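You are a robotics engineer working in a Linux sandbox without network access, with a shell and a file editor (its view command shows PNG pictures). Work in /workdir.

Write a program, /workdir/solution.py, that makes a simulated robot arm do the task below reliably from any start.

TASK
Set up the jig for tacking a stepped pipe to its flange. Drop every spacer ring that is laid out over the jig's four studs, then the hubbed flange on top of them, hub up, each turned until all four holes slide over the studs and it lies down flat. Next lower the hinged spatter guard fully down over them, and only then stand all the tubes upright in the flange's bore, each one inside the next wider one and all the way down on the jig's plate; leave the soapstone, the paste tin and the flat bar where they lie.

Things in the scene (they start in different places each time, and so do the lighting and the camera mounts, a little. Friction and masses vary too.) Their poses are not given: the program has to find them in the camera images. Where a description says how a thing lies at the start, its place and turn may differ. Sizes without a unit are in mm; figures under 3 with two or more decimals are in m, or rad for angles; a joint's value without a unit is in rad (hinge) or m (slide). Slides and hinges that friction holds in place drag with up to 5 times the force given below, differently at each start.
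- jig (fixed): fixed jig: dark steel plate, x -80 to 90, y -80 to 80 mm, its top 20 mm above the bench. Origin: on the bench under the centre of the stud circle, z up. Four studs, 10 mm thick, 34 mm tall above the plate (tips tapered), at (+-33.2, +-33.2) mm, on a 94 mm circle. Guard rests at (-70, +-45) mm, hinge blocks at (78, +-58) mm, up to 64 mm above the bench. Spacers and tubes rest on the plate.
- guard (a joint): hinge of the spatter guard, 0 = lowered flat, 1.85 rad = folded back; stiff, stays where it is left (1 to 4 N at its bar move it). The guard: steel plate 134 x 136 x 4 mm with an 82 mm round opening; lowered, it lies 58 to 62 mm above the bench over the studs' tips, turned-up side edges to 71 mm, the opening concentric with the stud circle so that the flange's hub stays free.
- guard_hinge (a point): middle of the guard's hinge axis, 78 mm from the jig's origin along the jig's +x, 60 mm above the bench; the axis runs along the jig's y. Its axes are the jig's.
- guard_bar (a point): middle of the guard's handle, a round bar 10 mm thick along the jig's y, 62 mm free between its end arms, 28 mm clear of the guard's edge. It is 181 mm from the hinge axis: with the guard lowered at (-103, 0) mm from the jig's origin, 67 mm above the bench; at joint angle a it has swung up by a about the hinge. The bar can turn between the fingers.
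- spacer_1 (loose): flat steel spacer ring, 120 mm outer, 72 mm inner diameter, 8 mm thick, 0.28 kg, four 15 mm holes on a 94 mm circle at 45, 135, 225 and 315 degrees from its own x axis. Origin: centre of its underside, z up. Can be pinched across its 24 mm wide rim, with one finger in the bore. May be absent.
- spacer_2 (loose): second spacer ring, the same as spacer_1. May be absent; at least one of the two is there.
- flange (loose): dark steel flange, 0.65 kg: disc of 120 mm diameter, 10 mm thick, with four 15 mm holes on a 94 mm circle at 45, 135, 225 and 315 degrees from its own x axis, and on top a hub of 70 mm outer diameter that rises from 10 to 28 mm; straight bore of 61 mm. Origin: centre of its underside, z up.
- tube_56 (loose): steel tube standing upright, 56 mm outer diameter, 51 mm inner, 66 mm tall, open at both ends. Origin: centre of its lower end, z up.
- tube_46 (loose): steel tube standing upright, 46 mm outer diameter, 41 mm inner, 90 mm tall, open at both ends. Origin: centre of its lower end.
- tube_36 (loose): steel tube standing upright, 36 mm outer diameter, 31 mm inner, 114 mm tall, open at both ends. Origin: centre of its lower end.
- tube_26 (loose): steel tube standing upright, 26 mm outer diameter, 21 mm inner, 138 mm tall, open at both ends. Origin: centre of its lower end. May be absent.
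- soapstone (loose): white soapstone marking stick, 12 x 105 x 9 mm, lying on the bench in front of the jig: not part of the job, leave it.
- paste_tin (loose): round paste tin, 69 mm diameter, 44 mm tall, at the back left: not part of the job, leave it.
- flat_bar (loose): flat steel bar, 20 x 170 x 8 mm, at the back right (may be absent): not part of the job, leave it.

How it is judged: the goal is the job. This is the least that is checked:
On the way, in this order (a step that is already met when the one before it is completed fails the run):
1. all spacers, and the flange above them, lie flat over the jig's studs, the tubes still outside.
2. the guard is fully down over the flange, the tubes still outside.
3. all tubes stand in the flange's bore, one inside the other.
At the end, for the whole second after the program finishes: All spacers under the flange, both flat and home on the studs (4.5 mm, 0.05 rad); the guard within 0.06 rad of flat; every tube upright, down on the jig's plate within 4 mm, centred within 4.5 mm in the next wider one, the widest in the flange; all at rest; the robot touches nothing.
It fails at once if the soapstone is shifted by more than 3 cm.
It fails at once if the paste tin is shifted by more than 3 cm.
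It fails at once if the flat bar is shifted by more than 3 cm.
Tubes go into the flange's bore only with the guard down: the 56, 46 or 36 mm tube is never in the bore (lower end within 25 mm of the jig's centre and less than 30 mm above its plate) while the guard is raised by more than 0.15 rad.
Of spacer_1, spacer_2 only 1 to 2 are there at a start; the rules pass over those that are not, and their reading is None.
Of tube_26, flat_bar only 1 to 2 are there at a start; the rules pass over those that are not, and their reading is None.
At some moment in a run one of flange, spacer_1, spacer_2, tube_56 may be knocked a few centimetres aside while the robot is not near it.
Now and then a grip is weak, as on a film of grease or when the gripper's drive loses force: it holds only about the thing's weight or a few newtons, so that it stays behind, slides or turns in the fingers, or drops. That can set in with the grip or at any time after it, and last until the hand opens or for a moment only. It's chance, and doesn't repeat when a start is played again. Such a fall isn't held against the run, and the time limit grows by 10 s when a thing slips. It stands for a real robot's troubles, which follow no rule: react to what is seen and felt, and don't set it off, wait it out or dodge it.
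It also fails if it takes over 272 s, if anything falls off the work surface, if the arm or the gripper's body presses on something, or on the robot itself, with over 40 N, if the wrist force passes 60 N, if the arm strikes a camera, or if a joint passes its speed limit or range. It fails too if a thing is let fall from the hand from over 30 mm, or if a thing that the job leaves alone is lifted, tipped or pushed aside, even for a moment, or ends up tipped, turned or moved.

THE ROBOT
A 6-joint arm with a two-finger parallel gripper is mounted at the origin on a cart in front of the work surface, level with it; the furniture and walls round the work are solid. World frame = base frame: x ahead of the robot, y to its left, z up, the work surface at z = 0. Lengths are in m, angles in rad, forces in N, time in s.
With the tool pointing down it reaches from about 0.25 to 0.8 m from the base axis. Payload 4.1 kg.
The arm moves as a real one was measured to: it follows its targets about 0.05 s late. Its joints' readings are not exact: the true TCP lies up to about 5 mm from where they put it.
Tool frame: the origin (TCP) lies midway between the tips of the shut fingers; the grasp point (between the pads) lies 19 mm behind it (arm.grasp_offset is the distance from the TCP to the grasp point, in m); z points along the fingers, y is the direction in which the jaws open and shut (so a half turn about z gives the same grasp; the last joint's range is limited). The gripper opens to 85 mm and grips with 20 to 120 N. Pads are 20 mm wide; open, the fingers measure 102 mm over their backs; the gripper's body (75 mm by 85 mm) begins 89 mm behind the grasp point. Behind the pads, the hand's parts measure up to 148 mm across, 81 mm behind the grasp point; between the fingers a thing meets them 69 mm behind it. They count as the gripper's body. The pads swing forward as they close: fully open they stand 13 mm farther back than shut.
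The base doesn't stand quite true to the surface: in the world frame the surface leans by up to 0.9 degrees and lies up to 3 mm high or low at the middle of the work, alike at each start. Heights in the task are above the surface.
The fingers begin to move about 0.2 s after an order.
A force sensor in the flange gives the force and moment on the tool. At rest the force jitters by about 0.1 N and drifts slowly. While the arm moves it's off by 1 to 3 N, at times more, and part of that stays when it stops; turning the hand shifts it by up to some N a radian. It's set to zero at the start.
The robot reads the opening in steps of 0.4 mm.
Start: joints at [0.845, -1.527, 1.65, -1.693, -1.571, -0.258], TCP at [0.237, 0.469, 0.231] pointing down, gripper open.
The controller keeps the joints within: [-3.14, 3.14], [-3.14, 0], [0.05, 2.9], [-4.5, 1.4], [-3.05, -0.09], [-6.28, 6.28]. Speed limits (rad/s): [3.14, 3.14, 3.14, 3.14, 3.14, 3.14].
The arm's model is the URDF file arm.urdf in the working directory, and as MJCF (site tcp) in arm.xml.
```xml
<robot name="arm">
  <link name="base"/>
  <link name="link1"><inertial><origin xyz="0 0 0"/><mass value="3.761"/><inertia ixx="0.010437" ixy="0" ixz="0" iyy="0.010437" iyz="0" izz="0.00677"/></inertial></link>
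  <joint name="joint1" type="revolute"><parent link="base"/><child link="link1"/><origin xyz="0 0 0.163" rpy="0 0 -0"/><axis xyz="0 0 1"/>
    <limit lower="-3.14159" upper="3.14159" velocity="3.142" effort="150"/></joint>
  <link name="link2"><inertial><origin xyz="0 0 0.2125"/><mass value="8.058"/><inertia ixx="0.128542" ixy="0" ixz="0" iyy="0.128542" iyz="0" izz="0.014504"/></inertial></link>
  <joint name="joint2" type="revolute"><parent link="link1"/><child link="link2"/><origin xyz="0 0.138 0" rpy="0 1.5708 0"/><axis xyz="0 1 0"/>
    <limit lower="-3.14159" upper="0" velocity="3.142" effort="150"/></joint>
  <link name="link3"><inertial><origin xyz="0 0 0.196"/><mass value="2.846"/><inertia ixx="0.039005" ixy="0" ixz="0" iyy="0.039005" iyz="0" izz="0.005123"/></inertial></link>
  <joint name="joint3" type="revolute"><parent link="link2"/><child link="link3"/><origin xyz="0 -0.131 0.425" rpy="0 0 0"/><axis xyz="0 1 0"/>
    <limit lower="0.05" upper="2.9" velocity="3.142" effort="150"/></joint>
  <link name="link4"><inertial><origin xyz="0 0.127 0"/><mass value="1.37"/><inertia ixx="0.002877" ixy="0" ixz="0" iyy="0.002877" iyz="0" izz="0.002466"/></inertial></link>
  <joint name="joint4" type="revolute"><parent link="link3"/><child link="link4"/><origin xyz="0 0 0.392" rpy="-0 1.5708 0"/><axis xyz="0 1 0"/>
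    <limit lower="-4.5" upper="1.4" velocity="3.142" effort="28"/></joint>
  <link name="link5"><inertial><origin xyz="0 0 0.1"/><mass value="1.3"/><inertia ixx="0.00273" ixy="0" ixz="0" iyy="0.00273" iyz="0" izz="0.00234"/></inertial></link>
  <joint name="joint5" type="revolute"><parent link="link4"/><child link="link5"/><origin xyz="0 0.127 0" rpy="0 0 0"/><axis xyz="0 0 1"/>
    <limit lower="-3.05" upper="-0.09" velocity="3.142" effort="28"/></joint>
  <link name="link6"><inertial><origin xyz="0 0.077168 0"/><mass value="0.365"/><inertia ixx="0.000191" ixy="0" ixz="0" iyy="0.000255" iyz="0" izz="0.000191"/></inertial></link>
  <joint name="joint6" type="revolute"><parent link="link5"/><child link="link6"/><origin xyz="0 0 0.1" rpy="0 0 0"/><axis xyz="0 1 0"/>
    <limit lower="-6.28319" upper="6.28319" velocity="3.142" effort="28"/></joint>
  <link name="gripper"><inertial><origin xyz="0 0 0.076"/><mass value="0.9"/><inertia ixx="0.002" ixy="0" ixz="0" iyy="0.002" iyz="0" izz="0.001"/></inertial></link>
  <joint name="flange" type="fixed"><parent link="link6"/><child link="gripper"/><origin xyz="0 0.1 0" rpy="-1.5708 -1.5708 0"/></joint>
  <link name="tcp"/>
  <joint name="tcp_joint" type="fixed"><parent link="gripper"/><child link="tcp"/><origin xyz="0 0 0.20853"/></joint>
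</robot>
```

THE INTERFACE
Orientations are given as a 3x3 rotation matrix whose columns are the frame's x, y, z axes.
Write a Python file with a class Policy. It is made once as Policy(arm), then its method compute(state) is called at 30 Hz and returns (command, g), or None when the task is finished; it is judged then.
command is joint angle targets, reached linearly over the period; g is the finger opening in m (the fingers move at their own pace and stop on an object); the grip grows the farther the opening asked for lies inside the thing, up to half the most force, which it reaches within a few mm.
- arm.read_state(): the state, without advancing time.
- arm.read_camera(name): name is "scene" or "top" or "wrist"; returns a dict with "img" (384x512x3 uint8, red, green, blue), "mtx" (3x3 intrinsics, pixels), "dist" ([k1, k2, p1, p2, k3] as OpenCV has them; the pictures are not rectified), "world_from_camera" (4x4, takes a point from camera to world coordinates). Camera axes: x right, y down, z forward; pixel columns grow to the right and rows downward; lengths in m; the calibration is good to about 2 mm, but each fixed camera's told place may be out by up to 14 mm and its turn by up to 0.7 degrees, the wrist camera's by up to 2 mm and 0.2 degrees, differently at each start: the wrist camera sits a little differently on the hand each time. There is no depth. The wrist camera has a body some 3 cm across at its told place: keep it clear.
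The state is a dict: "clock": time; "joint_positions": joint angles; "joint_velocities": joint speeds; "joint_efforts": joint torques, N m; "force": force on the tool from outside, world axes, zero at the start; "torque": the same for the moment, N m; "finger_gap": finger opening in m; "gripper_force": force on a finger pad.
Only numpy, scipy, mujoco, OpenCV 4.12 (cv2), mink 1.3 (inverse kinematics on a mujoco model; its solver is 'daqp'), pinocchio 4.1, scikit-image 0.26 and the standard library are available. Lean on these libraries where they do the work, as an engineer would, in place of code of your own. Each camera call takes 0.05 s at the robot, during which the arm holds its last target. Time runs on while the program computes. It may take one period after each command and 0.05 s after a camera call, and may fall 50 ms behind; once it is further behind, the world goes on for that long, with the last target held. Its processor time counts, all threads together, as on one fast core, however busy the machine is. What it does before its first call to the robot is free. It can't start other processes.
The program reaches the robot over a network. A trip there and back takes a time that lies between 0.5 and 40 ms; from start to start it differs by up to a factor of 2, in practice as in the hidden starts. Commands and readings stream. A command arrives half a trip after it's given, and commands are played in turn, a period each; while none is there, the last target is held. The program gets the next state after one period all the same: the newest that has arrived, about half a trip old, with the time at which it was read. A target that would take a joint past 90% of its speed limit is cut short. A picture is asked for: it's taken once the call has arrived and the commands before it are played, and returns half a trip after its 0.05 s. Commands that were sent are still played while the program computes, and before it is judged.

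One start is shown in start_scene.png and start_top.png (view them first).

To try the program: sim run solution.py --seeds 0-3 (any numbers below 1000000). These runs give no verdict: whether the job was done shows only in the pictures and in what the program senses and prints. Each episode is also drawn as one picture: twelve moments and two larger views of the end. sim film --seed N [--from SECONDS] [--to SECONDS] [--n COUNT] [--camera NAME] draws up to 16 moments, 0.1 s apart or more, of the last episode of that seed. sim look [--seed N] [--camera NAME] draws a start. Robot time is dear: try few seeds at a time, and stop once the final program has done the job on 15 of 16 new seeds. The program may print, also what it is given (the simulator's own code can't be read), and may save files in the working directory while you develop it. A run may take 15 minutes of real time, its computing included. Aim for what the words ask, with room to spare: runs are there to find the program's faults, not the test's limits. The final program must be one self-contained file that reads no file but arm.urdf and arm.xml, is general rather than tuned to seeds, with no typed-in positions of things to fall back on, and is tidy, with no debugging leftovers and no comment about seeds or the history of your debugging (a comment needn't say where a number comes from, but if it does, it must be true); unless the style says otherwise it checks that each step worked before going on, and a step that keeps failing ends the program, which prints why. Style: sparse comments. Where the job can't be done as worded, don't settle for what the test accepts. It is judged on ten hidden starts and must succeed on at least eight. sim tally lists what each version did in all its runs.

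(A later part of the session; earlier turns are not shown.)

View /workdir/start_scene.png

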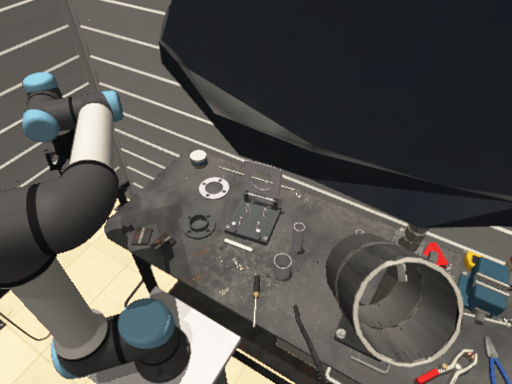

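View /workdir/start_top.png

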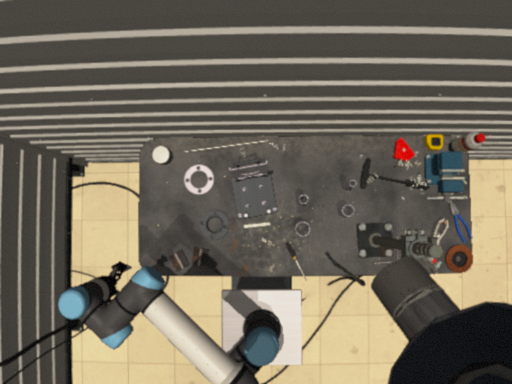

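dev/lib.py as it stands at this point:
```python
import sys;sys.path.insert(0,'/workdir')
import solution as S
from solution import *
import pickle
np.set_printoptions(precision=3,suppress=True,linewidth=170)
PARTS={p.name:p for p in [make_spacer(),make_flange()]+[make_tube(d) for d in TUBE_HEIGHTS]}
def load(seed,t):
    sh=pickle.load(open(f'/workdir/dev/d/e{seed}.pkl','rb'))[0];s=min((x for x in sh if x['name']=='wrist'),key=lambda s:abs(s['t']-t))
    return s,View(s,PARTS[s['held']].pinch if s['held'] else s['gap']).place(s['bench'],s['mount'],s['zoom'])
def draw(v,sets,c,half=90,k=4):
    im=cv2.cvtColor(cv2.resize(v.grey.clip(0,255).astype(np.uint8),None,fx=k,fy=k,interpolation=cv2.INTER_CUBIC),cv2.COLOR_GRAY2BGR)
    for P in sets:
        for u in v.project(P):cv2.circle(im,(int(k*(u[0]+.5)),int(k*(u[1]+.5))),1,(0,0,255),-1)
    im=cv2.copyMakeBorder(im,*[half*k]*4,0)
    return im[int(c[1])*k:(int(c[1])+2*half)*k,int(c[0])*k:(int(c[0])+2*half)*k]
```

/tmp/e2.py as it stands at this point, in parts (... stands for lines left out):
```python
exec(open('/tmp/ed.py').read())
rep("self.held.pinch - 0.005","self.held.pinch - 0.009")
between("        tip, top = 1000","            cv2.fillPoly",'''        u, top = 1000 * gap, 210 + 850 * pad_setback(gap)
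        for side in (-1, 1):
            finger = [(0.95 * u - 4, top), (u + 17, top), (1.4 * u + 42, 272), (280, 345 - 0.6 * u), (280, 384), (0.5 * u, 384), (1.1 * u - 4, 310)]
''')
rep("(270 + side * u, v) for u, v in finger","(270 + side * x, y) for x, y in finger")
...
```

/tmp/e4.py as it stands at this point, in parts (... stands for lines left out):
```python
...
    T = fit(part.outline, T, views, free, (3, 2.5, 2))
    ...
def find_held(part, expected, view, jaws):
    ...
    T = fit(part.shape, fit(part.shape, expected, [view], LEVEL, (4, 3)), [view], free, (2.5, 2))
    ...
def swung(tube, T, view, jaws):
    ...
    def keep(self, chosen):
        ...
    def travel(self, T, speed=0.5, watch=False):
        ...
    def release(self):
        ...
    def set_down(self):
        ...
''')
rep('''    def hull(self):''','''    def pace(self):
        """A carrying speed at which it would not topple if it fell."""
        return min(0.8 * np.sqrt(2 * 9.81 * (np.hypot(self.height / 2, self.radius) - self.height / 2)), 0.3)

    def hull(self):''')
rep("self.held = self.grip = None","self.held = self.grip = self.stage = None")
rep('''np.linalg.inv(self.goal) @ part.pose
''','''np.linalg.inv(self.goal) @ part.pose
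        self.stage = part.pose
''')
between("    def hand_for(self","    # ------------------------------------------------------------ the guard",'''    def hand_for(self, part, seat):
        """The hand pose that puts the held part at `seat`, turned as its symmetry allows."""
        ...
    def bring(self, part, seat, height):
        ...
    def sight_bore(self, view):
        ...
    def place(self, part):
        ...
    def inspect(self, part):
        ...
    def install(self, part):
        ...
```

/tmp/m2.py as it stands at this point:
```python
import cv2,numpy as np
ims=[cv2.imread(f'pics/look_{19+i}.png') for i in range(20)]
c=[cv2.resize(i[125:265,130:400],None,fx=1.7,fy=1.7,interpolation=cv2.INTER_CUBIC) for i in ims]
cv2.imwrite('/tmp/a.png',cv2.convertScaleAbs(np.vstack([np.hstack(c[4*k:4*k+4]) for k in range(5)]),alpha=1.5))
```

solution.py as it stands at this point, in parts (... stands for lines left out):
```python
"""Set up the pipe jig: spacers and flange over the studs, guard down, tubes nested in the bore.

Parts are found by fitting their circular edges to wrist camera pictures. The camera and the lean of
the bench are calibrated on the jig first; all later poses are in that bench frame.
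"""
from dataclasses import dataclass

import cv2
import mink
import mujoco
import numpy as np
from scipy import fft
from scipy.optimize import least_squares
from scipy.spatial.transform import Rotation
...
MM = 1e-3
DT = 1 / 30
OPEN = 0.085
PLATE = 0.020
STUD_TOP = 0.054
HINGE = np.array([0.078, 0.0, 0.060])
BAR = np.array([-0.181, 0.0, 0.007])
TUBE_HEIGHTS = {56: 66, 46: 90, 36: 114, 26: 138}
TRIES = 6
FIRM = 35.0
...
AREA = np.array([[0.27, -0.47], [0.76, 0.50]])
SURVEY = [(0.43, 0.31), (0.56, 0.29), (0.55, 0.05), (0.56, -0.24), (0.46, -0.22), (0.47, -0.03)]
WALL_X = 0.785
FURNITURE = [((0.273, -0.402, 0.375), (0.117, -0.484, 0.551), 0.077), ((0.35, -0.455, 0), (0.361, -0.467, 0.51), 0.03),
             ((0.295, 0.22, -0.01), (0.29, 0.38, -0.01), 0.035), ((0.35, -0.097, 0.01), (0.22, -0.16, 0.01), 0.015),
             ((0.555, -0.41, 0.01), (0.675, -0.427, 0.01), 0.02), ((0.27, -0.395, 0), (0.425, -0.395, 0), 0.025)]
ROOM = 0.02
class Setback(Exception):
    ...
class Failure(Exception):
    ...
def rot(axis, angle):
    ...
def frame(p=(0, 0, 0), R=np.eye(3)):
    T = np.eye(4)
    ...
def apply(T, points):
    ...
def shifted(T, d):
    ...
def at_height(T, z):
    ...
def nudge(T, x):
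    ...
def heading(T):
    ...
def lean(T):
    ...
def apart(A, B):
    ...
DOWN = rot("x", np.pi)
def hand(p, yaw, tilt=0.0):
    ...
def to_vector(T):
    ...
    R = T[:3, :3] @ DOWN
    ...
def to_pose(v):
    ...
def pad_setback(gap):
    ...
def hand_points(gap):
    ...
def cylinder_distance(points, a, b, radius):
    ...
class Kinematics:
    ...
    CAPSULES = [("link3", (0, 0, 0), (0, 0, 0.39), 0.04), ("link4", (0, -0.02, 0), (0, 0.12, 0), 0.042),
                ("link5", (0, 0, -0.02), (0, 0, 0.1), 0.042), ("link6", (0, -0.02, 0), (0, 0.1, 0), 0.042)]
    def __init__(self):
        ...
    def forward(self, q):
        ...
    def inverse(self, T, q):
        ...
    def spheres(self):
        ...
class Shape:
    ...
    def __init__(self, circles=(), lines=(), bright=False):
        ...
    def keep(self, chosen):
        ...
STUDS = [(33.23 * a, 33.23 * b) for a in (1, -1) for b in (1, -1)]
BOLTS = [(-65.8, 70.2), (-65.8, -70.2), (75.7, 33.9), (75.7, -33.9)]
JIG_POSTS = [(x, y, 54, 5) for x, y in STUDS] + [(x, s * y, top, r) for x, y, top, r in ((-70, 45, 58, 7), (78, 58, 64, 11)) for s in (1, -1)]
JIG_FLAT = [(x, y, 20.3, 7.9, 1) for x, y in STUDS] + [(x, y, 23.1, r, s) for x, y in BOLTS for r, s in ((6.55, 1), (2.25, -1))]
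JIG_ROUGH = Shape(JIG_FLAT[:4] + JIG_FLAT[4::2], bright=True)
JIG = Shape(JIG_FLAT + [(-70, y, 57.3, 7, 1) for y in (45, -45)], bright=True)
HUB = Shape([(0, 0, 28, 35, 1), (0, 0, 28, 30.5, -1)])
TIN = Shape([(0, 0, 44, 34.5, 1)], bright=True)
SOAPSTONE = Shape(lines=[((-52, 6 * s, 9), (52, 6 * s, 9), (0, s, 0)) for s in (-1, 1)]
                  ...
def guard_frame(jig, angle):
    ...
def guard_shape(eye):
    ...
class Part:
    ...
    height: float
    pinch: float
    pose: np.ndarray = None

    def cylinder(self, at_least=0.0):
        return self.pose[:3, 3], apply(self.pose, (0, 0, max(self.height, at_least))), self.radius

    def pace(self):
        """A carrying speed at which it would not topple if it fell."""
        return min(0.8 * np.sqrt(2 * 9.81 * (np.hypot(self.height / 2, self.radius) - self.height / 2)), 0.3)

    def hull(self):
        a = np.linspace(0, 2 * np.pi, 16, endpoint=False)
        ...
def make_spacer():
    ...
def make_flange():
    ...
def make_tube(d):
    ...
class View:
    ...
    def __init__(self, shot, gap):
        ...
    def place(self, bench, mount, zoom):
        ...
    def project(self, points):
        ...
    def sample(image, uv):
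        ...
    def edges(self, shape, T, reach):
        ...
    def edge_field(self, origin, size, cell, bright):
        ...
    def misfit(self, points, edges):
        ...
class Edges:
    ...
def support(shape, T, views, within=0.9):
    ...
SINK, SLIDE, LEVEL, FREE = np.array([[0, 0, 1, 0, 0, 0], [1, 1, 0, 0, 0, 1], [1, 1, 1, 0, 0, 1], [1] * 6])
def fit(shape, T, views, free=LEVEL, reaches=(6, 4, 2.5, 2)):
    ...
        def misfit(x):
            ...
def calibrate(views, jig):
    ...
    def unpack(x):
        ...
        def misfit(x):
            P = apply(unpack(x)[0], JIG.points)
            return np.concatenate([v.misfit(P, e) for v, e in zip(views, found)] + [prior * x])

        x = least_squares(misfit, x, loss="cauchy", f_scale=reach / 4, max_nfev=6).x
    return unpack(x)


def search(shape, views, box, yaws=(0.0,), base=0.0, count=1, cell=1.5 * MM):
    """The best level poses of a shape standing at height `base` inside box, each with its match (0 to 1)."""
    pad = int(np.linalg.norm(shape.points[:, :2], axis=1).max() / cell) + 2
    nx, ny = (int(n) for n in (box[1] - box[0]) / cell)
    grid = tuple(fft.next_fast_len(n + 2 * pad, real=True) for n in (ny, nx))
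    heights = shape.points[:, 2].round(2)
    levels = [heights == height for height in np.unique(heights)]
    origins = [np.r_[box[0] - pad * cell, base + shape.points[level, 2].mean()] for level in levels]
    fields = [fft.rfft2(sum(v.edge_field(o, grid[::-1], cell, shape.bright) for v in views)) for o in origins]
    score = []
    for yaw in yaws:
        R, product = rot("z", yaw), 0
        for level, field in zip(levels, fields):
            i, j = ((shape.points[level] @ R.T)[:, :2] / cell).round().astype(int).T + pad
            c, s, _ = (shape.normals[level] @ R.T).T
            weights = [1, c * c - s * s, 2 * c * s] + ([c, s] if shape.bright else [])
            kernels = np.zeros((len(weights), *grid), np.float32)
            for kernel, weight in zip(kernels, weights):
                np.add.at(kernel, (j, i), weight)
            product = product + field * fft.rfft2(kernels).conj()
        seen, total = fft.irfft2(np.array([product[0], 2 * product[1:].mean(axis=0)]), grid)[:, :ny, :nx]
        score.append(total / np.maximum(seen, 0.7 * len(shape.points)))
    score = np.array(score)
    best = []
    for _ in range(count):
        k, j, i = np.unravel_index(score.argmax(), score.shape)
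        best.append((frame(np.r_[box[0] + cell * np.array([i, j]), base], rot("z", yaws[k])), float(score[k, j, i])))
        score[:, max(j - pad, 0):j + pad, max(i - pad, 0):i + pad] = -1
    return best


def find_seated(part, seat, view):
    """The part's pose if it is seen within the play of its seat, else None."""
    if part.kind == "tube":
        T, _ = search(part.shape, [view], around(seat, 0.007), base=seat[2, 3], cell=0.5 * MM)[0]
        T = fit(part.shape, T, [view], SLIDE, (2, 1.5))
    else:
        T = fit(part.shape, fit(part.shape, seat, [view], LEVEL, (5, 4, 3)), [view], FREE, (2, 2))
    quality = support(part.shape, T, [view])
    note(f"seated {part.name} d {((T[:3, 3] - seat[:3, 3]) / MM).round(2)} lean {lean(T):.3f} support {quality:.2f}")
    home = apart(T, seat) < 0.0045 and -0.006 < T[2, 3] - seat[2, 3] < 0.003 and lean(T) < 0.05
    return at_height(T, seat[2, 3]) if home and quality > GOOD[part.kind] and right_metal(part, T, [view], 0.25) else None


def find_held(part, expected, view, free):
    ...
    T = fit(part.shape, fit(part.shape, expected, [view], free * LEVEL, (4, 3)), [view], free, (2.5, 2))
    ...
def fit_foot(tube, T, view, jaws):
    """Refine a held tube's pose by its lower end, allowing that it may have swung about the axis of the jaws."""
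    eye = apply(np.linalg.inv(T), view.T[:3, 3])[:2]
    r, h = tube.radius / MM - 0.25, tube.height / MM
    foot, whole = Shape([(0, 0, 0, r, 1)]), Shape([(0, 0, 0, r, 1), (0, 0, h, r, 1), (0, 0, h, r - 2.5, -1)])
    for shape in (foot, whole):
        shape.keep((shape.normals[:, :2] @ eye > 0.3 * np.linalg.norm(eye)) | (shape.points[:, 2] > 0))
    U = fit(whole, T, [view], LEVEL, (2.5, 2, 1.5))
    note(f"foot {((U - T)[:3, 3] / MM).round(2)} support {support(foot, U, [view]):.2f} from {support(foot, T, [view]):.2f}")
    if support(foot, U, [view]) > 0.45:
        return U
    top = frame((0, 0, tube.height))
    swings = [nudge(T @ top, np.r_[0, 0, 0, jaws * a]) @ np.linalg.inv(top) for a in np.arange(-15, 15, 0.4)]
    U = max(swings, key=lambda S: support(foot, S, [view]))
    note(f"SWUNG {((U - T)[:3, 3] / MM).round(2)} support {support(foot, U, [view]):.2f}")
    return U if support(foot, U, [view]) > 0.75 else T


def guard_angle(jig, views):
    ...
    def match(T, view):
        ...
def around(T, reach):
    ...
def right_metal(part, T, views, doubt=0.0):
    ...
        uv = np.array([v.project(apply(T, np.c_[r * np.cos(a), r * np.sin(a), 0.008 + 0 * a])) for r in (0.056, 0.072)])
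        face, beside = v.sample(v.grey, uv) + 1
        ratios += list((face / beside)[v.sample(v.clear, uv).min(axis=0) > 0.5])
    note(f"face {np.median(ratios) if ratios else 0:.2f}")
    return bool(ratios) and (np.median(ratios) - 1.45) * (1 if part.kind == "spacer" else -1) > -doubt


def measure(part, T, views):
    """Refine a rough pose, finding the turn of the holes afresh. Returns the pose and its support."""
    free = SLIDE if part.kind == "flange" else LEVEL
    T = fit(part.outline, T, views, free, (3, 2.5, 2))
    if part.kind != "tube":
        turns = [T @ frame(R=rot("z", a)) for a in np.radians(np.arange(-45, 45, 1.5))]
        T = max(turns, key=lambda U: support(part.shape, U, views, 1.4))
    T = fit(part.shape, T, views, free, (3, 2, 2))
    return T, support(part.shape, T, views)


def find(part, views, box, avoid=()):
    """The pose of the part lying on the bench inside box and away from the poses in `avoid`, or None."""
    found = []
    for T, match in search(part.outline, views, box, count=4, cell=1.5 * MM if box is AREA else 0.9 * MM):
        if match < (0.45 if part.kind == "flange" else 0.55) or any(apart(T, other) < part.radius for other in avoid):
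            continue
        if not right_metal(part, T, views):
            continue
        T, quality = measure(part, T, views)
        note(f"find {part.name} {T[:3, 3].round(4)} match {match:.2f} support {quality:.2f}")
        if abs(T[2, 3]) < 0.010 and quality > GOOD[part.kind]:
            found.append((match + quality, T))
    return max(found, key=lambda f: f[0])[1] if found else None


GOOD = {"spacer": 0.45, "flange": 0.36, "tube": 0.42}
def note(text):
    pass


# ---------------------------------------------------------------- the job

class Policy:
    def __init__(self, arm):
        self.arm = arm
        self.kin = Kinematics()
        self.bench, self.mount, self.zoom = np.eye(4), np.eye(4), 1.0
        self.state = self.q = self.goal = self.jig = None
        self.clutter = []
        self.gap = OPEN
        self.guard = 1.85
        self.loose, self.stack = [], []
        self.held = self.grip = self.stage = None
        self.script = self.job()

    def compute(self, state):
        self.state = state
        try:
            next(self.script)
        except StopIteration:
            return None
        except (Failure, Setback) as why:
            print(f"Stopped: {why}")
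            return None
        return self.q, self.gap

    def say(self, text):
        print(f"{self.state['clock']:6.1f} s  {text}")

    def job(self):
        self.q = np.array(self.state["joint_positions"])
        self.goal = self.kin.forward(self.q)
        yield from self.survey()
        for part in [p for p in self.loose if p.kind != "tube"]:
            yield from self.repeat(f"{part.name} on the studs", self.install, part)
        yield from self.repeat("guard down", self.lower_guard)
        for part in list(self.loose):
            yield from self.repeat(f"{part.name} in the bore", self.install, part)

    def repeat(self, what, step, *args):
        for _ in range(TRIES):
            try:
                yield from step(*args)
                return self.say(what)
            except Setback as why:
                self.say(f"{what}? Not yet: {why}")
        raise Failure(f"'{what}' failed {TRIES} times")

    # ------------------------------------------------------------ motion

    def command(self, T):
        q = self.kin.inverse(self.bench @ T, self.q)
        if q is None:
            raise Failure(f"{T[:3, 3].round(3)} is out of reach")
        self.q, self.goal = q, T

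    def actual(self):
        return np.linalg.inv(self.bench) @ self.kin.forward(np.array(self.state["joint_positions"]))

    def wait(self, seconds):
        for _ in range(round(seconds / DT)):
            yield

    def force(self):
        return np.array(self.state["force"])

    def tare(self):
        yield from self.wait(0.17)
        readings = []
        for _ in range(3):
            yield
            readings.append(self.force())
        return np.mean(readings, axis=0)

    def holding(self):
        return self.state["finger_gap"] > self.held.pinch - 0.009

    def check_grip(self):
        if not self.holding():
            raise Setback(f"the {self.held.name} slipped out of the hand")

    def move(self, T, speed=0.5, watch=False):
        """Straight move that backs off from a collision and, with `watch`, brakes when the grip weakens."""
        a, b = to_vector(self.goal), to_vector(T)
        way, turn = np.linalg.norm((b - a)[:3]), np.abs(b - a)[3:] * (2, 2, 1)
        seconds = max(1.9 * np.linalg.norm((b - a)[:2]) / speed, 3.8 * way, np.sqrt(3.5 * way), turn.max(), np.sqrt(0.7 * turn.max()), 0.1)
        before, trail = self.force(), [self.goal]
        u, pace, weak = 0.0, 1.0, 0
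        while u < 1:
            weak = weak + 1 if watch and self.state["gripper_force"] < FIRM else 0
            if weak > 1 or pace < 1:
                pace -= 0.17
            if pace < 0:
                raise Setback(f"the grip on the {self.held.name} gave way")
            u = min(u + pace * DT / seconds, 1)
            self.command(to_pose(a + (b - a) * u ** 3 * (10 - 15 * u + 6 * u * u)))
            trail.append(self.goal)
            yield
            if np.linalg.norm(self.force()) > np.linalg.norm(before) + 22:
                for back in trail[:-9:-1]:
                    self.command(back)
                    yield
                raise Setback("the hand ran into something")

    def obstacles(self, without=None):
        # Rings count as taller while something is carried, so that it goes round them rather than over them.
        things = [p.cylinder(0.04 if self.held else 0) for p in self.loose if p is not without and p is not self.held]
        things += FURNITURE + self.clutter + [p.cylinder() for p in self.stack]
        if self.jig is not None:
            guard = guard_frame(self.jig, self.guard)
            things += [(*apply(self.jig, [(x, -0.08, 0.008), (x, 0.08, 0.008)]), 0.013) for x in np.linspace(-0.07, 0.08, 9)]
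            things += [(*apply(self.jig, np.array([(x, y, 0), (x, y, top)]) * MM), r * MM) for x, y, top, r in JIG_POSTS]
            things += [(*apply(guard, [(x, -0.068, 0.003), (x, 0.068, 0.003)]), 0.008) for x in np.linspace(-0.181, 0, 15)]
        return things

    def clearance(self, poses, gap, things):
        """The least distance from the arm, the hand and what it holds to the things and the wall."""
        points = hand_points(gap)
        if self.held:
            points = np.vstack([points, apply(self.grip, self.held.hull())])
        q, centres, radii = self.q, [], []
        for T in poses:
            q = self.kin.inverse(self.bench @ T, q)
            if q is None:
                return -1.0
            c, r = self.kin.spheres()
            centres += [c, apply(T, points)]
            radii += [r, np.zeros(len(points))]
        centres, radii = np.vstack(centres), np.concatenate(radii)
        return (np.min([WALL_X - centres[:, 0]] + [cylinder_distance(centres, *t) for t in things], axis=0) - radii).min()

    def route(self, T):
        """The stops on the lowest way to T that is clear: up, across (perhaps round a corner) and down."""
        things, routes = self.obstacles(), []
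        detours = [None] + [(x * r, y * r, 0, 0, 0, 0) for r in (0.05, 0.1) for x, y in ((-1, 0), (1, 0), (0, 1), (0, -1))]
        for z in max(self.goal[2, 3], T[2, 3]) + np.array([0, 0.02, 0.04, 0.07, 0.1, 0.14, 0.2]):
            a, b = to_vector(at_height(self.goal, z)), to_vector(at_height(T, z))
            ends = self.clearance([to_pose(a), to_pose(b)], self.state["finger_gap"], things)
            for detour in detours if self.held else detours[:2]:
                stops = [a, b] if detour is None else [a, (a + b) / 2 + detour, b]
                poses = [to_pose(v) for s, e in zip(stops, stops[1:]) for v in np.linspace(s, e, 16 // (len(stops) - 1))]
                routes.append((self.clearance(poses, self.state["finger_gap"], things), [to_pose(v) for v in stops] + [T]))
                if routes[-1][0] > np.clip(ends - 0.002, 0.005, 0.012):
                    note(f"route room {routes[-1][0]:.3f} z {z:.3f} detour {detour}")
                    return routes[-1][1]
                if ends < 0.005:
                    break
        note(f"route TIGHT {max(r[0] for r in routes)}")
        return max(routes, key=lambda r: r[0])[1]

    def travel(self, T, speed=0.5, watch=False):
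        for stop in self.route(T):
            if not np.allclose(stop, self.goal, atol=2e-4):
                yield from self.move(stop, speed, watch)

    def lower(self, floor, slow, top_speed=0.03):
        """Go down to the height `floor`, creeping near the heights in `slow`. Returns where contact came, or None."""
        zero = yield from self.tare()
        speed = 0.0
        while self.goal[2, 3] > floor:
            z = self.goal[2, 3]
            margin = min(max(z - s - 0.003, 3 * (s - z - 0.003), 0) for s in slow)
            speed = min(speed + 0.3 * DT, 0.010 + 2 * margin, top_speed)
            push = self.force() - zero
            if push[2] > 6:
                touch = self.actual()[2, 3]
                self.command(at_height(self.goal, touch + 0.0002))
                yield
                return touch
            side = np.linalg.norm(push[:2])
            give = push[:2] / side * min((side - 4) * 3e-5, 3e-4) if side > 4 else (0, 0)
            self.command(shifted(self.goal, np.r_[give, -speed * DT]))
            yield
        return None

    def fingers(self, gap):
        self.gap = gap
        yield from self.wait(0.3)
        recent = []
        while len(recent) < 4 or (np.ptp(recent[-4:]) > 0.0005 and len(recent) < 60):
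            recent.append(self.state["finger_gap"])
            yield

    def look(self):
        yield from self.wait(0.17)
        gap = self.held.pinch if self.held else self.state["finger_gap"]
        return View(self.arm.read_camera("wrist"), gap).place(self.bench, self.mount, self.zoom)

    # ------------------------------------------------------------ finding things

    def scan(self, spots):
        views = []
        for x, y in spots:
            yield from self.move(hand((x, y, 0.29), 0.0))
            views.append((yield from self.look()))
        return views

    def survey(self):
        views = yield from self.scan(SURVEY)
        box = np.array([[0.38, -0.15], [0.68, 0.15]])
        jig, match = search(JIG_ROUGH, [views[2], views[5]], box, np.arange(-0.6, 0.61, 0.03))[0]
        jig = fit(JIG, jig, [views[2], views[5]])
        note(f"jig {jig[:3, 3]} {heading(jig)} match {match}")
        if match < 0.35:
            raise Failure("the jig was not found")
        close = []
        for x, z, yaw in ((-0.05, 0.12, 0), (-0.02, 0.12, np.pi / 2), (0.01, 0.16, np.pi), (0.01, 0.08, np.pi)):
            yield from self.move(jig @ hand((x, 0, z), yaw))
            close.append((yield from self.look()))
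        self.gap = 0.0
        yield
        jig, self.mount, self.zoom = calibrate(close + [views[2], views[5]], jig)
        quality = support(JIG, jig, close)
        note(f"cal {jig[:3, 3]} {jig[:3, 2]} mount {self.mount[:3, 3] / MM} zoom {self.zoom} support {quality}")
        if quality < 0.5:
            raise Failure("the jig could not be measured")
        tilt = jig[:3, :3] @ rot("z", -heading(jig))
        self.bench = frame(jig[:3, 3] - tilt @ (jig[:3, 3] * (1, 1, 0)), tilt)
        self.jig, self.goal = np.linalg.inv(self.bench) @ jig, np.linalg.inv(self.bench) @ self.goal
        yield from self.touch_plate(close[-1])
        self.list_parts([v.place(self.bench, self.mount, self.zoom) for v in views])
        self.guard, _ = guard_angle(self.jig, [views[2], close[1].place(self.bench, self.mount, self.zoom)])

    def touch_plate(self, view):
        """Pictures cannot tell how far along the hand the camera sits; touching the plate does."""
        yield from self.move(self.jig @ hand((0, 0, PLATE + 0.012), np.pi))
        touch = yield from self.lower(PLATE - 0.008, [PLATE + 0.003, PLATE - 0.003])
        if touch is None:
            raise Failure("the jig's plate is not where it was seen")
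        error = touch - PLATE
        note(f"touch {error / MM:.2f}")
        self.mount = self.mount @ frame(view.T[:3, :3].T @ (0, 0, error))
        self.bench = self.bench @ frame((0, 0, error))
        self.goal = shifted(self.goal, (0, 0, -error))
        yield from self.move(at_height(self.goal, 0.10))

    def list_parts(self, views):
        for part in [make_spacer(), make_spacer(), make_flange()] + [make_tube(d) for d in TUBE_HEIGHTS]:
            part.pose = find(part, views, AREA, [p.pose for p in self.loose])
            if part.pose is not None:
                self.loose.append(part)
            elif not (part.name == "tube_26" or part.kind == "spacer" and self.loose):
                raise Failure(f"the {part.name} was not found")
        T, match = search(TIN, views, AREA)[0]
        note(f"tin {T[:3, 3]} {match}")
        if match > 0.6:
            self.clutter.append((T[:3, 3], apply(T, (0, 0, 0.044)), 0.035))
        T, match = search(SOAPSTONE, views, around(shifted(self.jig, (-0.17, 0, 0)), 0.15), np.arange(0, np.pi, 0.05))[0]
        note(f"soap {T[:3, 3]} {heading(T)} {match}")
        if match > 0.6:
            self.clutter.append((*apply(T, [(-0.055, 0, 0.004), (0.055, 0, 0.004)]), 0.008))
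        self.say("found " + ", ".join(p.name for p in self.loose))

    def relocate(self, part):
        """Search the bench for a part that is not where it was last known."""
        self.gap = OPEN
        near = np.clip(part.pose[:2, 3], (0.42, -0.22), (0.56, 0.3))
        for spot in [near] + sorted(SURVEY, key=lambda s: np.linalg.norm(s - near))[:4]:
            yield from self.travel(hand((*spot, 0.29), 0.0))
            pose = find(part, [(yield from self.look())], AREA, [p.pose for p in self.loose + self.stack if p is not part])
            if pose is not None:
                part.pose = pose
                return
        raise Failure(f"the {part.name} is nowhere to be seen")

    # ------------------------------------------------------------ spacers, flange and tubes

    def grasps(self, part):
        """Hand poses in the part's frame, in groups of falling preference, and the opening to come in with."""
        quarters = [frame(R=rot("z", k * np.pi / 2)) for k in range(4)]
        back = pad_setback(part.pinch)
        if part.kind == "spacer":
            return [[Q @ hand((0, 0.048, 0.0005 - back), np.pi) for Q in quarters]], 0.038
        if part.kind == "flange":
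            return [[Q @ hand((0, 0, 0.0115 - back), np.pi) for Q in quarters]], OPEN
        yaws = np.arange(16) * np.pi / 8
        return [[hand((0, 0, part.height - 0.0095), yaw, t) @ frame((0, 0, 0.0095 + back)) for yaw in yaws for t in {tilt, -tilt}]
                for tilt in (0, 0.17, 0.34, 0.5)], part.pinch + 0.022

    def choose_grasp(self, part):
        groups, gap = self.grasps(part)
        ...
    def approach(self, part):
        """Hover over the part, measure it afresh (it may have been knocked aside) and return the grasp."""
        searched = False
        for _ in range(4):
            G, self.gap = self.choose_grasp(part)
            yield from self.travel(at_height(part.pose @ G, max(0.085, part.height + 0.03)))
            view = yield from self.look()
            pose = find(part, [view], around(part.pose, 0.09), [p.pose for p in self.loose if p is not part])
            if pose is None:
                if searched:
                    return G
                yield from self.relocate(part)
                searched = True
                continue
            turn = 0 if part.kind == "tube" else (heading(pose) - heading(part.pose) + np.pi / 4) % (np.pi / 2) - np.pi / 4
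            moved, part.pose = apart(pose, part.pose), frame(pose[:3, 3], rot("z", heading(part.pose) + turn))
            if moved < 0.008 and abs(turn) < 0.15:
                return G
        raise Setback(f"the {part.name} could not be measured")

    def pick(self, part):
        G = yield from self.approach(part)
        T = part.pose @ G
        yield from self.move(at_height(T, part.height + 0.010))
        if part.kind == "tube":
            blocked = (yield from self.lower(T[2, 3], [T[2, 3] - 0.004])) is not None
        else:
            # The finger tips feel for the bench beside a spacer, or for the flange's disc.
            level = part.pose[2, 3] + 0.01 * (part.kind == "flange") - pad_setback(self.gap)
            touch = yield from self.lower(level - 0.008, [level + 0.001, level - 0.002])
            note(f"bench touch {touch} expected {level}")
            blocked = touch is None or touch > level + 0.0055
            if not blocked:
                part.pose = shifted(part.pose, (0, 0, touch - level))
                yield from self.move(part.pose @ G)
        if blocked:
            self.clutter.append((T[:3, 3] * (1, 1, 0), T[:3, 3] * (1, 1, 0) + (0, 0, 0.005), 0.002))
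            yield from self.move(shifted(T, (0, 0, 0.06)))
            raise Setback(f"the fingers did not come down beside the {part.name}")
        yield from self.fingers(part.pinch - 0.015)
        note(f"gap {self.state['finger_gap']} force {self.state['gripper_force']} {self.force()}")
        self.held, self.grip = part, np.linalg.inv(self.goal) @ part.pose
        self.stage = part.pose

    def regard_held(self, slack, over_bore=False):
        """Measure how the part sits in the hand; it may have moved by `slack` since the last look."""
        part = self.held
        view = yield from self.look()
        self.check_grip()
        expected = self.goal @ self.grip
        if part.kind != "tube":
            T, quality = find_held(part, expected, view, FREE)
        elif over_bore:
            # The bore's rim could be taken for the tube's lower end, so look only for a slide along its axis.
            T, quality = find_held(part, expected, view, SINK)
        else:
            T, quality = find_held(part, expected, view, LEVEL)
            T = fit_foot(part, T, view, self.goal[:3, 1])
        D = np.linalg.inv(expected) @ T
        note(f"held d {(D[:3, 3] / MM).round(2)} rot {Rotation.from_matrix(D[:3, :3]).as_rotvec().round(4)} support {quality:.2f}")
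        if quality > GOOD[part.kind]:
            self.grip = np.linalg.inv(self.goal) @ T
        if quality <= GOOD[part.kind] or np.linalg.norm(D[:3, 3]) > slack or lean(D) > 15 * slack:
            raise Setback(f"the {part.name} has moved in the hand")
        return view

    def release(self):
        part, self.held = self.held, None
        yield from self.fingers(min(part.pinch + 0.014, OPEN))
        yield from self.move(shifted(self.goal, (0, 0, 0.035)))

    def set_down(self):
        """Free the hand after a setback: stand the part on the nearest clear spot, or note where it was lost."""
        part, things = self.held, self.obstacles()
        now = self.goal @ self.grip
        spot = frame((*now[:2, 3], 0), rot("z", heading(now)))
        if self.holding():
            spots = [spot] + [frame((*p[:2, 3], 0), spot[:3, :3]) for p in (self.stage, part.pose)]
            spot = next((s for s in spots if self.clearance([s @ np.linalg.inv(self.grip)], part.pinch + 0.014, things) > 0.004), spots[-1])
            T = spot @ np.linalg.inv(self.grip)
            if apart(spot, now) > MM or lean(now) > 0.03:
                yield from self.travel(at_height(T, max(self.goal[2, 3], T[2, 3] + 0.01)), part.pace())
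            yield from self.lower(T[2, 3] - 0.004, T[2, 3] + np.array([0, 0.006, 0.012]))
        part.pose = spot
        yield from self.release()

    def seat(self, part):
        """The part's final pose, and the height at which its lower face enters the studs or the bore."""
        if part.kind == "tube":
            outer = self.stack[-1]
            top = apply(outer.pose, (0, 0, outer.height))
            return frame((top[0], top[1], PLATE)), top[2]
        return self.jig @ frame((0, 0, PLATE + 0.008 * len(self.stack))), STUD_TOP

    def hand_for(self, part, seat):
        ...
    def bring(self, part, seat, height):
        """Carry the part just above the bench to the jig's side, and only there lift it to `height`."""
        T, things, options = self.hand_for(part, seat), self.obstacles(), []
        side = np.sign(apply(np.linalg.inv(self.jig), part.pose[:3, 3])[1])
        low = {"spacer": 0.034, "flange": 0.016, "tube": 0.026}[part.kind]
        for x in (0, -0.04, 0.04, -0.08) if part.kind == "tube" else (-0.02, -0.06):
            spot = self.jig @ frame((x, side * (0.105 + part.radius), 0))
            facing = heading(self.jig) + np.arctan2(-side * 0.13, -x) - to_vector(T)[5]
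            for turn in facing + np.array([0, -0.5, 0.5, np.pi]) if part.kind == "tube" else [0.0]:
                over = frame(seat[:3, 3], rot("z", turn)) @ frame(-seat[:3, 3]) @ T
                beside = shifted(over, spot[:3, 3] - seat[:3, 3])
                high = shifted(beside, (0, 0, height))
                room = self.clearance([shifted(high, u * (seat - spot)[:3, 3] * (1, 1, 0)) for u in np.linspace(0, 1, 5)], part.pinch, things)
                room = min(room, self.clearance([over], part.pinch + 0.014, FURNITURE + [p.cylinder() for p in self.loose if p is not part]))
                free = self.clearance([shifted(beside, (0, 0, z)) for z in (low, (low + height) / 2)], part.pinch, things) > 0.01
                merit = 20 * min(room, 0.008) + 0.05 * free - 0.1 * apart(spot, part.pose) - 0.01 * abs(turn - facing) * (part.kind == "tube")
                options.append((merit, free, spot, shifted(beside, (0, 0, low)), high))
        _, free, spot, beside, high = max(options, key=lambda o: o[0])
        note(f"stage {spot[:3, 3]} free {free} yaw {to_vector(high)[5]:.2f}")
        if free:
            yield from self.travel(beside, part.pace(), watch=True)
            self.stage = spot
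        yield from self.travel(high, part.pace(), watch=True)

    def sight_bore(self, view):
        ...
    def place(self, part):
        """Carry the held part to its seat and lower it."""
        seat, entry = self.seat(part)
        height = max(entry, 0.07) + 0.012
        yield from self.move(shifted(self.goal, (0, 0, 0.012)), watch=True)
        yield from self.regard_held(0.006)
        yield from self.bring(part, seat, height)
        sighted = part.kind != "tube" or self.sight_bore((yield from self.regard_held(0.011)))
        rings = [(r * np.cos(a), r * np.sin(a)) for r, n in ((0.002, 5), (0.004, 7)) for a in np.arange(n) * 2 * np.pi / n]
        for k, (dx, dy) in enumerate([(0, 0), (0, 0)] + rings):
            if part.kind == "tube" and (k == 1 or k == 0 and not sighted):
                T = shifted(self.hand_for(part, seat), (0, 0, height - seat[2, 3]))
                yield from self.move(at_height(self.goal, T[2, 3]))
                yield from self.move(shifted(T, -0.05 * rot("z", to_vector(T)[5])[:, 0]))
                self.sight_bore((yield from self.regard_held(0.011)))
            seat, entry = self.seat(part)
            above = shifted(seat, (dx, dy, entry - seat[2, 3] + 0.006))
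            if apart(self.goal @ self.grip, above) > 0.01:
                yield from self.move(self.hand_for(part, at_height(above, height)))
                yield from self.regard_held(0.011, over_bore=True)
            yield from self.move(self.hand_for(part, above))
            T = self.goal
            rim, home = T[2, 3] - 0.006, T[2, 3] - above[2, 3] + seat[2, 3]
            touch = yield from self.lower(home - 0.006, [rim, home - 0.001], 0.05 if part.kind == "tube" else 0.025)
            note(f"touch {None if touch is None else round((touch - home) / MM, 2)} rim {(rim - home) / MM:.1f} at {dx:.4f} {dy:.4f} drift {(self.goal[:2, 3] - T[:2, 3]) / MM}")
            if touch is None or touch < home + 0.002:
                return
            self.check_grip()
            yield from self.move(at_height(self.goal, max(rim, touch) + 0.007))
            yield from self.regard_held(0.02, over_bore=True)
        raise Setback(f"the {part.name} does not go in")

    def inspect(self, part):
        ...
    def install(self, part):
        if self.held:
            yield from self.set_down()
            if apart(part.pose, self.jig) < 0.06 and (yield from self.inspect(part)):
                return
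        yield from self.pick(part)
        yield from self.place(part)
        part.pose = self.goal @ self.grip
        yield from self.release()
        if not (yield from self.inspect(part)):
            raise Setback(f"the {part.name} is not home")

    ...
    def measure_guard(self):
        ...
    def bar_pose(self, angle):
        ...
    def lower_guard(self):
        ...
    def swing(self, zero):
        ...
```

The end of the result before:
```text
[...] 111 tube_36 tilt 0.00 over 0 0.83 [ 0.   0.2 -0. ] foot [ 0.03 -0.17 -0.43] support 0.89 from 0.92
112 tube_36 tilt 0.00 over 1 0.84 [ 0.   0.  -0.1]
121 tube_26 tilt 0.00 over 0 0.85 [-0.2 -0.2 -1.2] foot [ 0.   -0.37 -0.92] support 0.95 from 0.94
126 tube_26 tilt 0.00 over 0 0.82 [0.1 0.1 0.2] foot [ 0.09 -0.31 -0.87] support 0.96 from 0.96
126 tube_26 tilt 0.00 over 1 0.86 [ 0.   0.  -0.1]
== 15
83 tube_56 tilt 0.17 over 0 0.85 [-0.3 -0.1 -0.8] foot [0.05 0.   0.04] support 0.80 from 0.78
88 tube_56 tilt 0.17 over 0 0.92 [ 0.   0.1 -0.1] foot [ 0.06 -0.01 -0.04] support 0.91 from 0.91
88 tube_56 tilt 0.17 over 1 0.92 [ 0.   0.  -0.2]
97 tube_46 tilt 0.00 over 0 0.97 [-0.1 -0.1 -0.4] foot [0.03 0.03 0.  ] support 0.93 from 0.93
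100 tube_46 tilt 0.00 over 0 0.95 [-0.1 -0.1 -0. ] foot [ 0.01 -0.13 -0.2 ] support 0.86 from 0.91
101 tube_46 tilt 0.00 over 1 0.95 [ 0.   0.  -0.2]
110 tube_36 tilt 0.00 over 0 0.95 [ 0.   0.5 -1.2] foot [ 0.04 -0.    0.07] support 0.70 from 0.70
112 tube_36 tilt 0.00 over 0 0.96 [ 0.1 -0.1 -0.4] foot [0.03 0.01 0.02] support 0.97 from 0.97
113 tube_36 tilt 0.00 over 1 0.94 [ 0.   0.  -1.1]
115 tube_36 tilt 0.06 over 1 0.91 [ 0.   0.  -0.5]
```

```bash
cd /workdir; cat > /tmp/e9.py <<'E'
exec(open('/tmp/ed.py').read())
rep("from dataclasses","from copy import copy\nfrom dataclasses")
rep('''    note(f"foot {''','''    U = U if support(whole, U, [view]) > support(whole, T, [view]) - 0.02 else T
    note(f"foot {''')
rep("def regard_held(self, slack, over_bore=False):","def regard_held(self, slack, over_seat=False):")
s=s.replace("over_bore","over_seat")
rep('''            raise Setback(f"the {part.name} has moved in the hand")
''','''            raise Setback(f"the {part.name} has moved in the hand")
        if self.state["gripper_force"] < FIRM and apart(T, self.jig) > 0.1:
            raise Setback(f"the grip on the {part.name} is weak")
''')
rep("regard_held(0.006)","regard_held(0.007)")
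rep('''            found.append((match + quality, T))''','''            found.append((match + quality, fit(part.shape, at_height(T, 0), views, SLIDE, (2, 2)) if part.kind == "tube" else T))''')
rep("base=0.0, count=1, cell=1.5 * MM):","base=0.0, count=1, cell=1.5 * MM, spacing=0.06):")
rep('''        score[:, max(j - pad, 0):j + pad, max(i - pad, 0):i + pad] = -1''','''        n = min(pad, int(spacing / cell))
        score[:, max(j - n, 0):j + n, max(i - n, 0):i + n] = -1''')
rep('''def measure(part, T, views):''','''def measure(part, T, views, free):''')
rep('''    free = SLIDE if part.kind == "flange" else LEVEL
''','')
rep("measure(part, T, views)\n",'measure(part, T, views, SLIDE if part.kind == "flange" else LEVEL)\n')
rep('''def find_seated(''','''def find_askew(ring, views, near, avoid):
    """The pose of a ring that has come to rest on top of something near the pose `near`, or None."""
    guesses, tilted = [], copy(views[0])
    for step in range(5):
        for a in np.linspace(0, 2 * np.pi, max(6 * step, 1), endpoint=False):
            for z in np.arange(max(0.009 * step - 0.003, 0.006), 0.068, 0.014):
                plane = frame((*near[:2, 3], z), Rotation.from_rotvec(0.15 * step * np.array([np.cos(a), np.sin(a), 0])).as_matrix())
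                tilted.T = np.linalg.inv(plane) @ views[0].T
                T, match = search(ring.outline, [tilted], around(frame(), 0.08), cell=2 * MM)[0]
                guesses.append((match, plane @ T))
    found = []
    for match, T in sorted(guesses, key=lambda g: -g[0])[:16]:
        T, quality = measure(ring, fit(ring.outline, fit(ring.outline, T, views[:1], FREE), views, FREE), views, FREE)
        note(f"askew {T[:3, 3]} lean {lean(T):.2f} match {match:.2f} support {quality:.2f}")
        known = any(np.linalg.norm((T - other)[:3, 3]) < 0.005 for other in avoid)
        if quality > GOOD[ring.kind] + 0.05 and not known and right_metal(ring, T, views, 0.25):
            found.append((quality, T))
    return max(found, key=lambda f: f[0])[1] if found else None


def silhouette(tube, T, view):
    """The outline that a tube at T shows to the view."""
    eye = apply(np.linalg.inv(T), view.T[:3, 3])
    r, h = tube.radius / MM - 0.25, tube.height / MM
    toward, wide = np.arctan2(eye[1], eye[0]), np.arccos(tube.radius / np.linalg.norm(eye[:2]))
    sides = [rot("z", toward + a)[:, 0] for a in (wide, -wide)]
    shape = Shape([(0, 0, 0, r, 1), (0, 0, h, r, 1)], [(r * n, r * n + (0, 0, h), n) for n in sides])
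    shape.keep(shape.normals[:, :2] @ eye[:2] > 0)
    return shape


def fit_lying(tube, T, views):
    for reach in (6, 4, 2.5, 2):
        for view in views:
            if view.edges(silhouette(tube, T, view), T, reach).seen.mean() > 0.7:
                T = fit(silhouette(tube, T, view), T, [view], SLIDE, (reach,))
    return T


def lying_support(tube, T, views):
    return np.array([support(silhouette(tube, T, v), T, [v], 1.4) for v in views])


def find_lying(tube, views, earlier, jig):
    """The pose (x up) of a toppled tube that the earlier views do not show, or None."""
    r, h = tube.radius / MM, tube.height / MM
    plan = Shape(lines=[((-h / 2, s * r, r), (h / 2, s * r, r), (0, s, 0)) for s in (-1, 1)]
                 + [((s * h / 2, -r, r), (s * h / 2, r, r), (s, 0, 0)) for s in (-1, 1)])
    found = []
    for T, match in search(plan, views, AREA, np.arange(0, np.pi, 0.06), count=14, cell=2 * MM, spacing=0.02):
        if apart(T, jig) > 0.085:
            T = fit_lying(tube, T @ frame((tube.height / 2, 0, tube.radius), rot("y", -np.pi / 2)), views)
            now, before = (np.sort(lying_support(tube, T, vs))[-2:].mean() for vs in (views, earlier))
            note(f"lying {T[:3, 3]} {T[:3, 2]} match {match:.2f} now {now:.2f} before {before:.2f}")
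            if now > 0.5 and now > before + 0.15:
                found.append((now + match - before, T))
    return max(found, key=lambda f: f[0])[1] if found else None


def find_seated(''')
rep("self.loose, self.stack = [], []","self.loose, self.stack, self.first_views = [], [], []")
rep('''        self.list_parts([v.place(self.bench, self.mount, self.zoom) for v in views])
''','''        self.first_views = [v.place(self.bench, self.mount, self.zoom) for v in views]
        self.list_parts(self.first_views)
''')
between("    def relocate(self","    # ------------------------------------------------------------ spacers",'''    def relocate(self, part):
        """Search for a part that is not where it was last known; if it is a toppled tube, stand it up."""
        self.gap = OPEN
        others = [p.pose for p in self.loose + self.stack if p is not part]
        near = np.clip(part.pose[:2, 3], (0.42, -0.2), (0.52, 0.3))
        views = []
        for spot in [near + (0.03, 0.04), near - (0.04, 0.03)] + sorted(SURVEY, key=lambda s: np.linalg.norm(s - near))[:4]:
            yield from self.travel(hand((*spot, 0.29), 0.0))
            views.append((yield from self.look()))
            pose = find(part, views[-1:], AREA, others)
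            if pose is None and len(views) == 2 and part.kind != "tube":
                pose = find_askew(part, views, part.pose, others)
            if pose is not None:
                part.pose = pose
                return
            if len(views) % 2 == 0 and part.kind == "tube":
                pose = find_lying(part, views, self.first_views, self.jig)
                if pose is not None:
                    part.pose = pose
                    return (yield from self.stand_up(part))
        raise Failure(f"the {part.name} is nowhere to be seen")

''')
rep('''    def move(self, T, speed=0.5, watch=False):
        """Straight move that backs off from a collision and, with `watch`, brakes when the grip weakens."""''','''    def move(self, T, speed=0.5, watch=False, wary=False):
        """Straight move that backs off from a collision. `watch`: brake if the grip weakens. `wary`: expect contact."""''')
rep("3.8 * way,","(70 if wary else 3.8) * way,")
rep("            if np.linalg.norm(self.force()) > np.linalg.norm(before) + 22:","            if np.linalg.norm(self.force() - before) > (9 if wary else 28):")
rep('''        return (np.min([WALL_X - centres[:, 0]] + [''','''        bench = np.where(radii > 0, centres[:, 2], 1.0)
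        return (np.min([WALL_X - centres[:, 0], bench] + [''')
rep('''            G, self.gap = self.choose_grasp(part)
''','''            G, self.gap = self.choose_grasp(part)
            if part.askew():
                return G
''')
rep('''        G = yield from self.approach(part)
''','''        G = yield from self.approach(part)
        if part.askew():
            return (yield from self.seize(part, G @ frame((0, 0, -0.0015))))
''')
rep('''    def pace(self):''','''    def askew(self):
        return self.pose[2, 3] > 0.006 or lean(self.pose) > 0.06

    def pace(self):''')
rep('''        yield from self.fingers(part.pinch - 0.015)
        note(f"gap {self.state['finger_gap']} force {self.state['gripper_force']} {self.force()}")
        self.held, self.grip = part, np.linalg.inv(self.goal) @ part.pose
        self.stage = part.pose
''','''        yield from self.close_on(part)

    def close_on(self, part):
        yield from self.fingers(part.pinch - 0.015)
        note(f"gap {self.state['finger_gap']} force {self.state['gripper_force']} {self.force()}")
        self.held, self.grip = part, np.linalg.inv(self.goal) @ part.pose

    def seize(self, part, G):
        """Take a part that lies askew, coming in along the fingers, and lift it clear."""
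        T = part.pose @ G
        start = T @ frame((0, 0, -0.02 - min(part.height, 0.03)))
        top = part.height * (part.kind == "tube") + 0.02
        clear = top if part.kind == "tube" else max(0.07 - apply(part.pose, part.hull())[:, 2].min(), top)
        yield from self.travel(start)
        try:
            yield from self.move(T, wary=True)
        except Setback:
            self.clutter.append((T[:3, 3], T[:3, 3] + (0, 0, 0.005), 0.002))
            part.pose = frame((*part.pose[:2, 3], 0))
            yield from self.move(start)
            raise
        yield from self.close_on(part)
        yield from self.move(shifted(T, (0, 0, 0.02)), watch=True, wary=part.kind == "spacer")
        yield from self.move(shifted(T, (0, 0, clear)), watch=True)

    def stand_up(self, tube):
        """Grip a lying tube slantwise near one end, swing it upright and set it down."""
        self.gap = min(tube.pinch + 0.025, OPEN)
        middle = apply(tube.pose, (0, 0, tube.height / 2))
        yield from self.travel(hand((middle[0] - 0.04, max(middle[1], -0.22), 0.2), 0.0))
        tube.pose = fit_lying(tube, tube.pose, [(yield from self.look())])
        things, options = self.obstacles(tube), []
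        for pose in (tube.pose, tube.pose @ frame((0, 0, tube.height), rot("x", np.pi))):
            for tilt in (0.65, 0.8, 0.95):
                G = hand((max(0.016 - tube.radius, 0), 0, tube.height - 0.022), 0.0, -tilt) @ frame((0, 0, 0.006 + pad_setback(tube.pinch)))
                way = [pose @ G, pose @ G @ frame((0, 0, -0.05)), shifted(pose @ G, (0, 0, tube.height))]
                options.append((min(self.clearance(way, self.gap, things), ROOM) - 0.01 * abs(tilt - 0.8), pose, G))
        room, tube.pose, G = max(options, key=lambda o: o[0])
        note(f"stand up room {room} {tube.pose[:3, 3]} {tube.pose[:3, 2]}")
        if room < -0.004:
            raise Failure(f"the {tube.name} lies where it cannot be gripped")
        yield from self.seize(tube, G)
        yield from self.set_down()
''')
between("    def set_down(self","    def seat(self",'''    def clear_spot(self, part):
        """The nearest pose in which the held part can be left on the bench."""
        now, things = self.goal @ self.grip, self.obstacles()
        spots = [now[:2, 3]] + [(x, y) for x in np.arange(0.42, 0.65, 0.04) for y in np.arange(-0.3, 0.39, 0.04)]
        for spot in sorted(spots, key=lambda p: np.linalg.norm(p - now[:2, 3])):
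            for turn in (0, 1.2, -1.2, np.pi) if part.kind == "tube" else (0,):
                pose = frame((*spot, 0), rot("z", heading(now) + turn))
                need = 0.004 if spot is spots[0] and lean(now) < 0.2 else ROOM
                if self.clearance([pose @ np.linalg.inv(self.grip)], part.pinch + 0.014, things) > need:
                    return pose
        raise Failure(f"there is no room to put the {part.name} down")

    def set_down(self):
        """Free the hand: stand the part on the nearest clear spot, or note where it was lost."""
        part, now = self.held, self.goal @ self.grip
        part.pose = frame((*apply(now, (0, 0, part.height / 2))[:2], 0), rot("z", heading(now)))
        if self.holding():
            part.pose = self.clear_spot(part)
            T = part.pose @ np.linalg.inv(self.grip)
            if apart(part.pose, now) > MM or lean(now) > 0.03:
                yield from self.travel(shifted(T, (0, 0, 0.016)), part.pace())
            yield from self.lower(T[2, 3] - 0.006, T[2, 3] + np.array([0, 0.006, 0.012]), 0.06)
        yield from self.release()

''')
rep("self.held = self.grip = self.stage = None","self.held = self.grip = None")
rep("            self.stage = spot\n","")
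rep("options.append((merit, free, spot, shifted","options.append((merit, free, shifted")
rep("_, free, spot, beside, high = max","_, free, beside, high = max")
rep('f"stage {spot[:3, 3]}','f"stage {beside[:3, 3]}')
rep('''            raise Setback(f"the {part.name} is not home")''','''            part.pose = frame((*part.pose[:2, 3], 0))
            raise Setback(f"the {part.name} is not home")''')
rep('''            yield from self.travel(at_height(part.pose @ G, max(0.085, part.height + 0.03)))''','''            raised = PLATE + 0.04 if apart(part.pose, self.jig) < 0.15 else 0.0
            yield from self.travel(at_height(part.pose @ G, max(0.085, part.height + 0.03) + raised))''')
rep('''        yield from self.move(at_height(T, part.height + 0.010))''','''        yield from self.move(at_height(T, self.goal[2, 3]))
        yield from self.move(at_height(T, part.height + 0.010))''')
open('solution.py','w').write(s)
E
python /tmp/e9.py
cat > dev/t7.py <<'E'
from lib import *
import time
S.note=print
sh=pickle.load(open('dev/d/ex1.pkl','rb'))[0];L=sh[-1]
V=[View(s,s['gap']).place(L['bench'],L['mount'],L['zoom']) for s in sh]
t=time.process_time();T=find_lying(PARTS['tube_46'],V[-3:-1],V[:6],L['jig']);print(T,time.process_time()-t)
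v=V[-2];cv2.imwrite('/tmp/a.png',draw(v,[apply(T,silhouette(PARTS['tube_46'],T,v).points)],(260,250)))
E
python dev/t7.py
```

View /tmp/a.png

```text
lying [ 0.302 -0.2    0.023] [ 0.929 -0.371  0.   ] match 0.71 now 0.86 before 0.26
lying [ 0.393 -0.377  0.023] [ 0.051 -0.999  0.   ] match 0.58 now 0.27 before 0.30
lying [ 0.325 -0.398  0.023] [ 0.997 -0.082  0.   ] match 0.50 now 0.21 before 0.21
lying [0.643 0.053 0.023] [-0.071 -0.997  0.   ] match 0.46 now 0.36 before 0.45
lying [ 0.396 -0.429  0.023] [ 0.044 -0.999  0.   ] match 0.44 now 0.22 before 0.29
lying [ 0.362 -0.442  0.023] [-0.79  -0.613  0.   ] match 0.44 now 0.18 before 0.14
lying [0.417 0.077 0.023] [-0.14 -0.99  0.  ] match 0.43 now 0.56 before 0.51
lying [ 0.278 -0.19   0.023] [ 0.931 -0.364  0.   ] match 0.43 now 0.41 before 0.30
lying [ 0.572 -0.361  0.023] [ 0.98 -0.2   0.  ] match 0.42 now 0.16 before 0.34
lying [0.665 0.088 0.023] [-0.19  -0.982  0.   ] match 0.42 now 0.51 before 0.46
lying [ 0.44  -0.374  0.023] [ 0.052 -0.999  0.   ] match 0.41 now 0.23 before 0.38
lying [ 0.631 -0.426  0.023] [-0.19  -0.982  0.   ] match 0.40 now 0.28 before 0.42
lying [0.588 0.131 0.023] [-1.     0.012  0.   ] match 0.40 now 0.19 before 0.20
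[[-0.    -0.371  0.929  0.302]
 [ 0.    -0.929 -0.371 -0.2  ]
 [ 1.     0.     0.     0.023]
 [ 0.     0.     0.     1.   ]] 2.99721332
```

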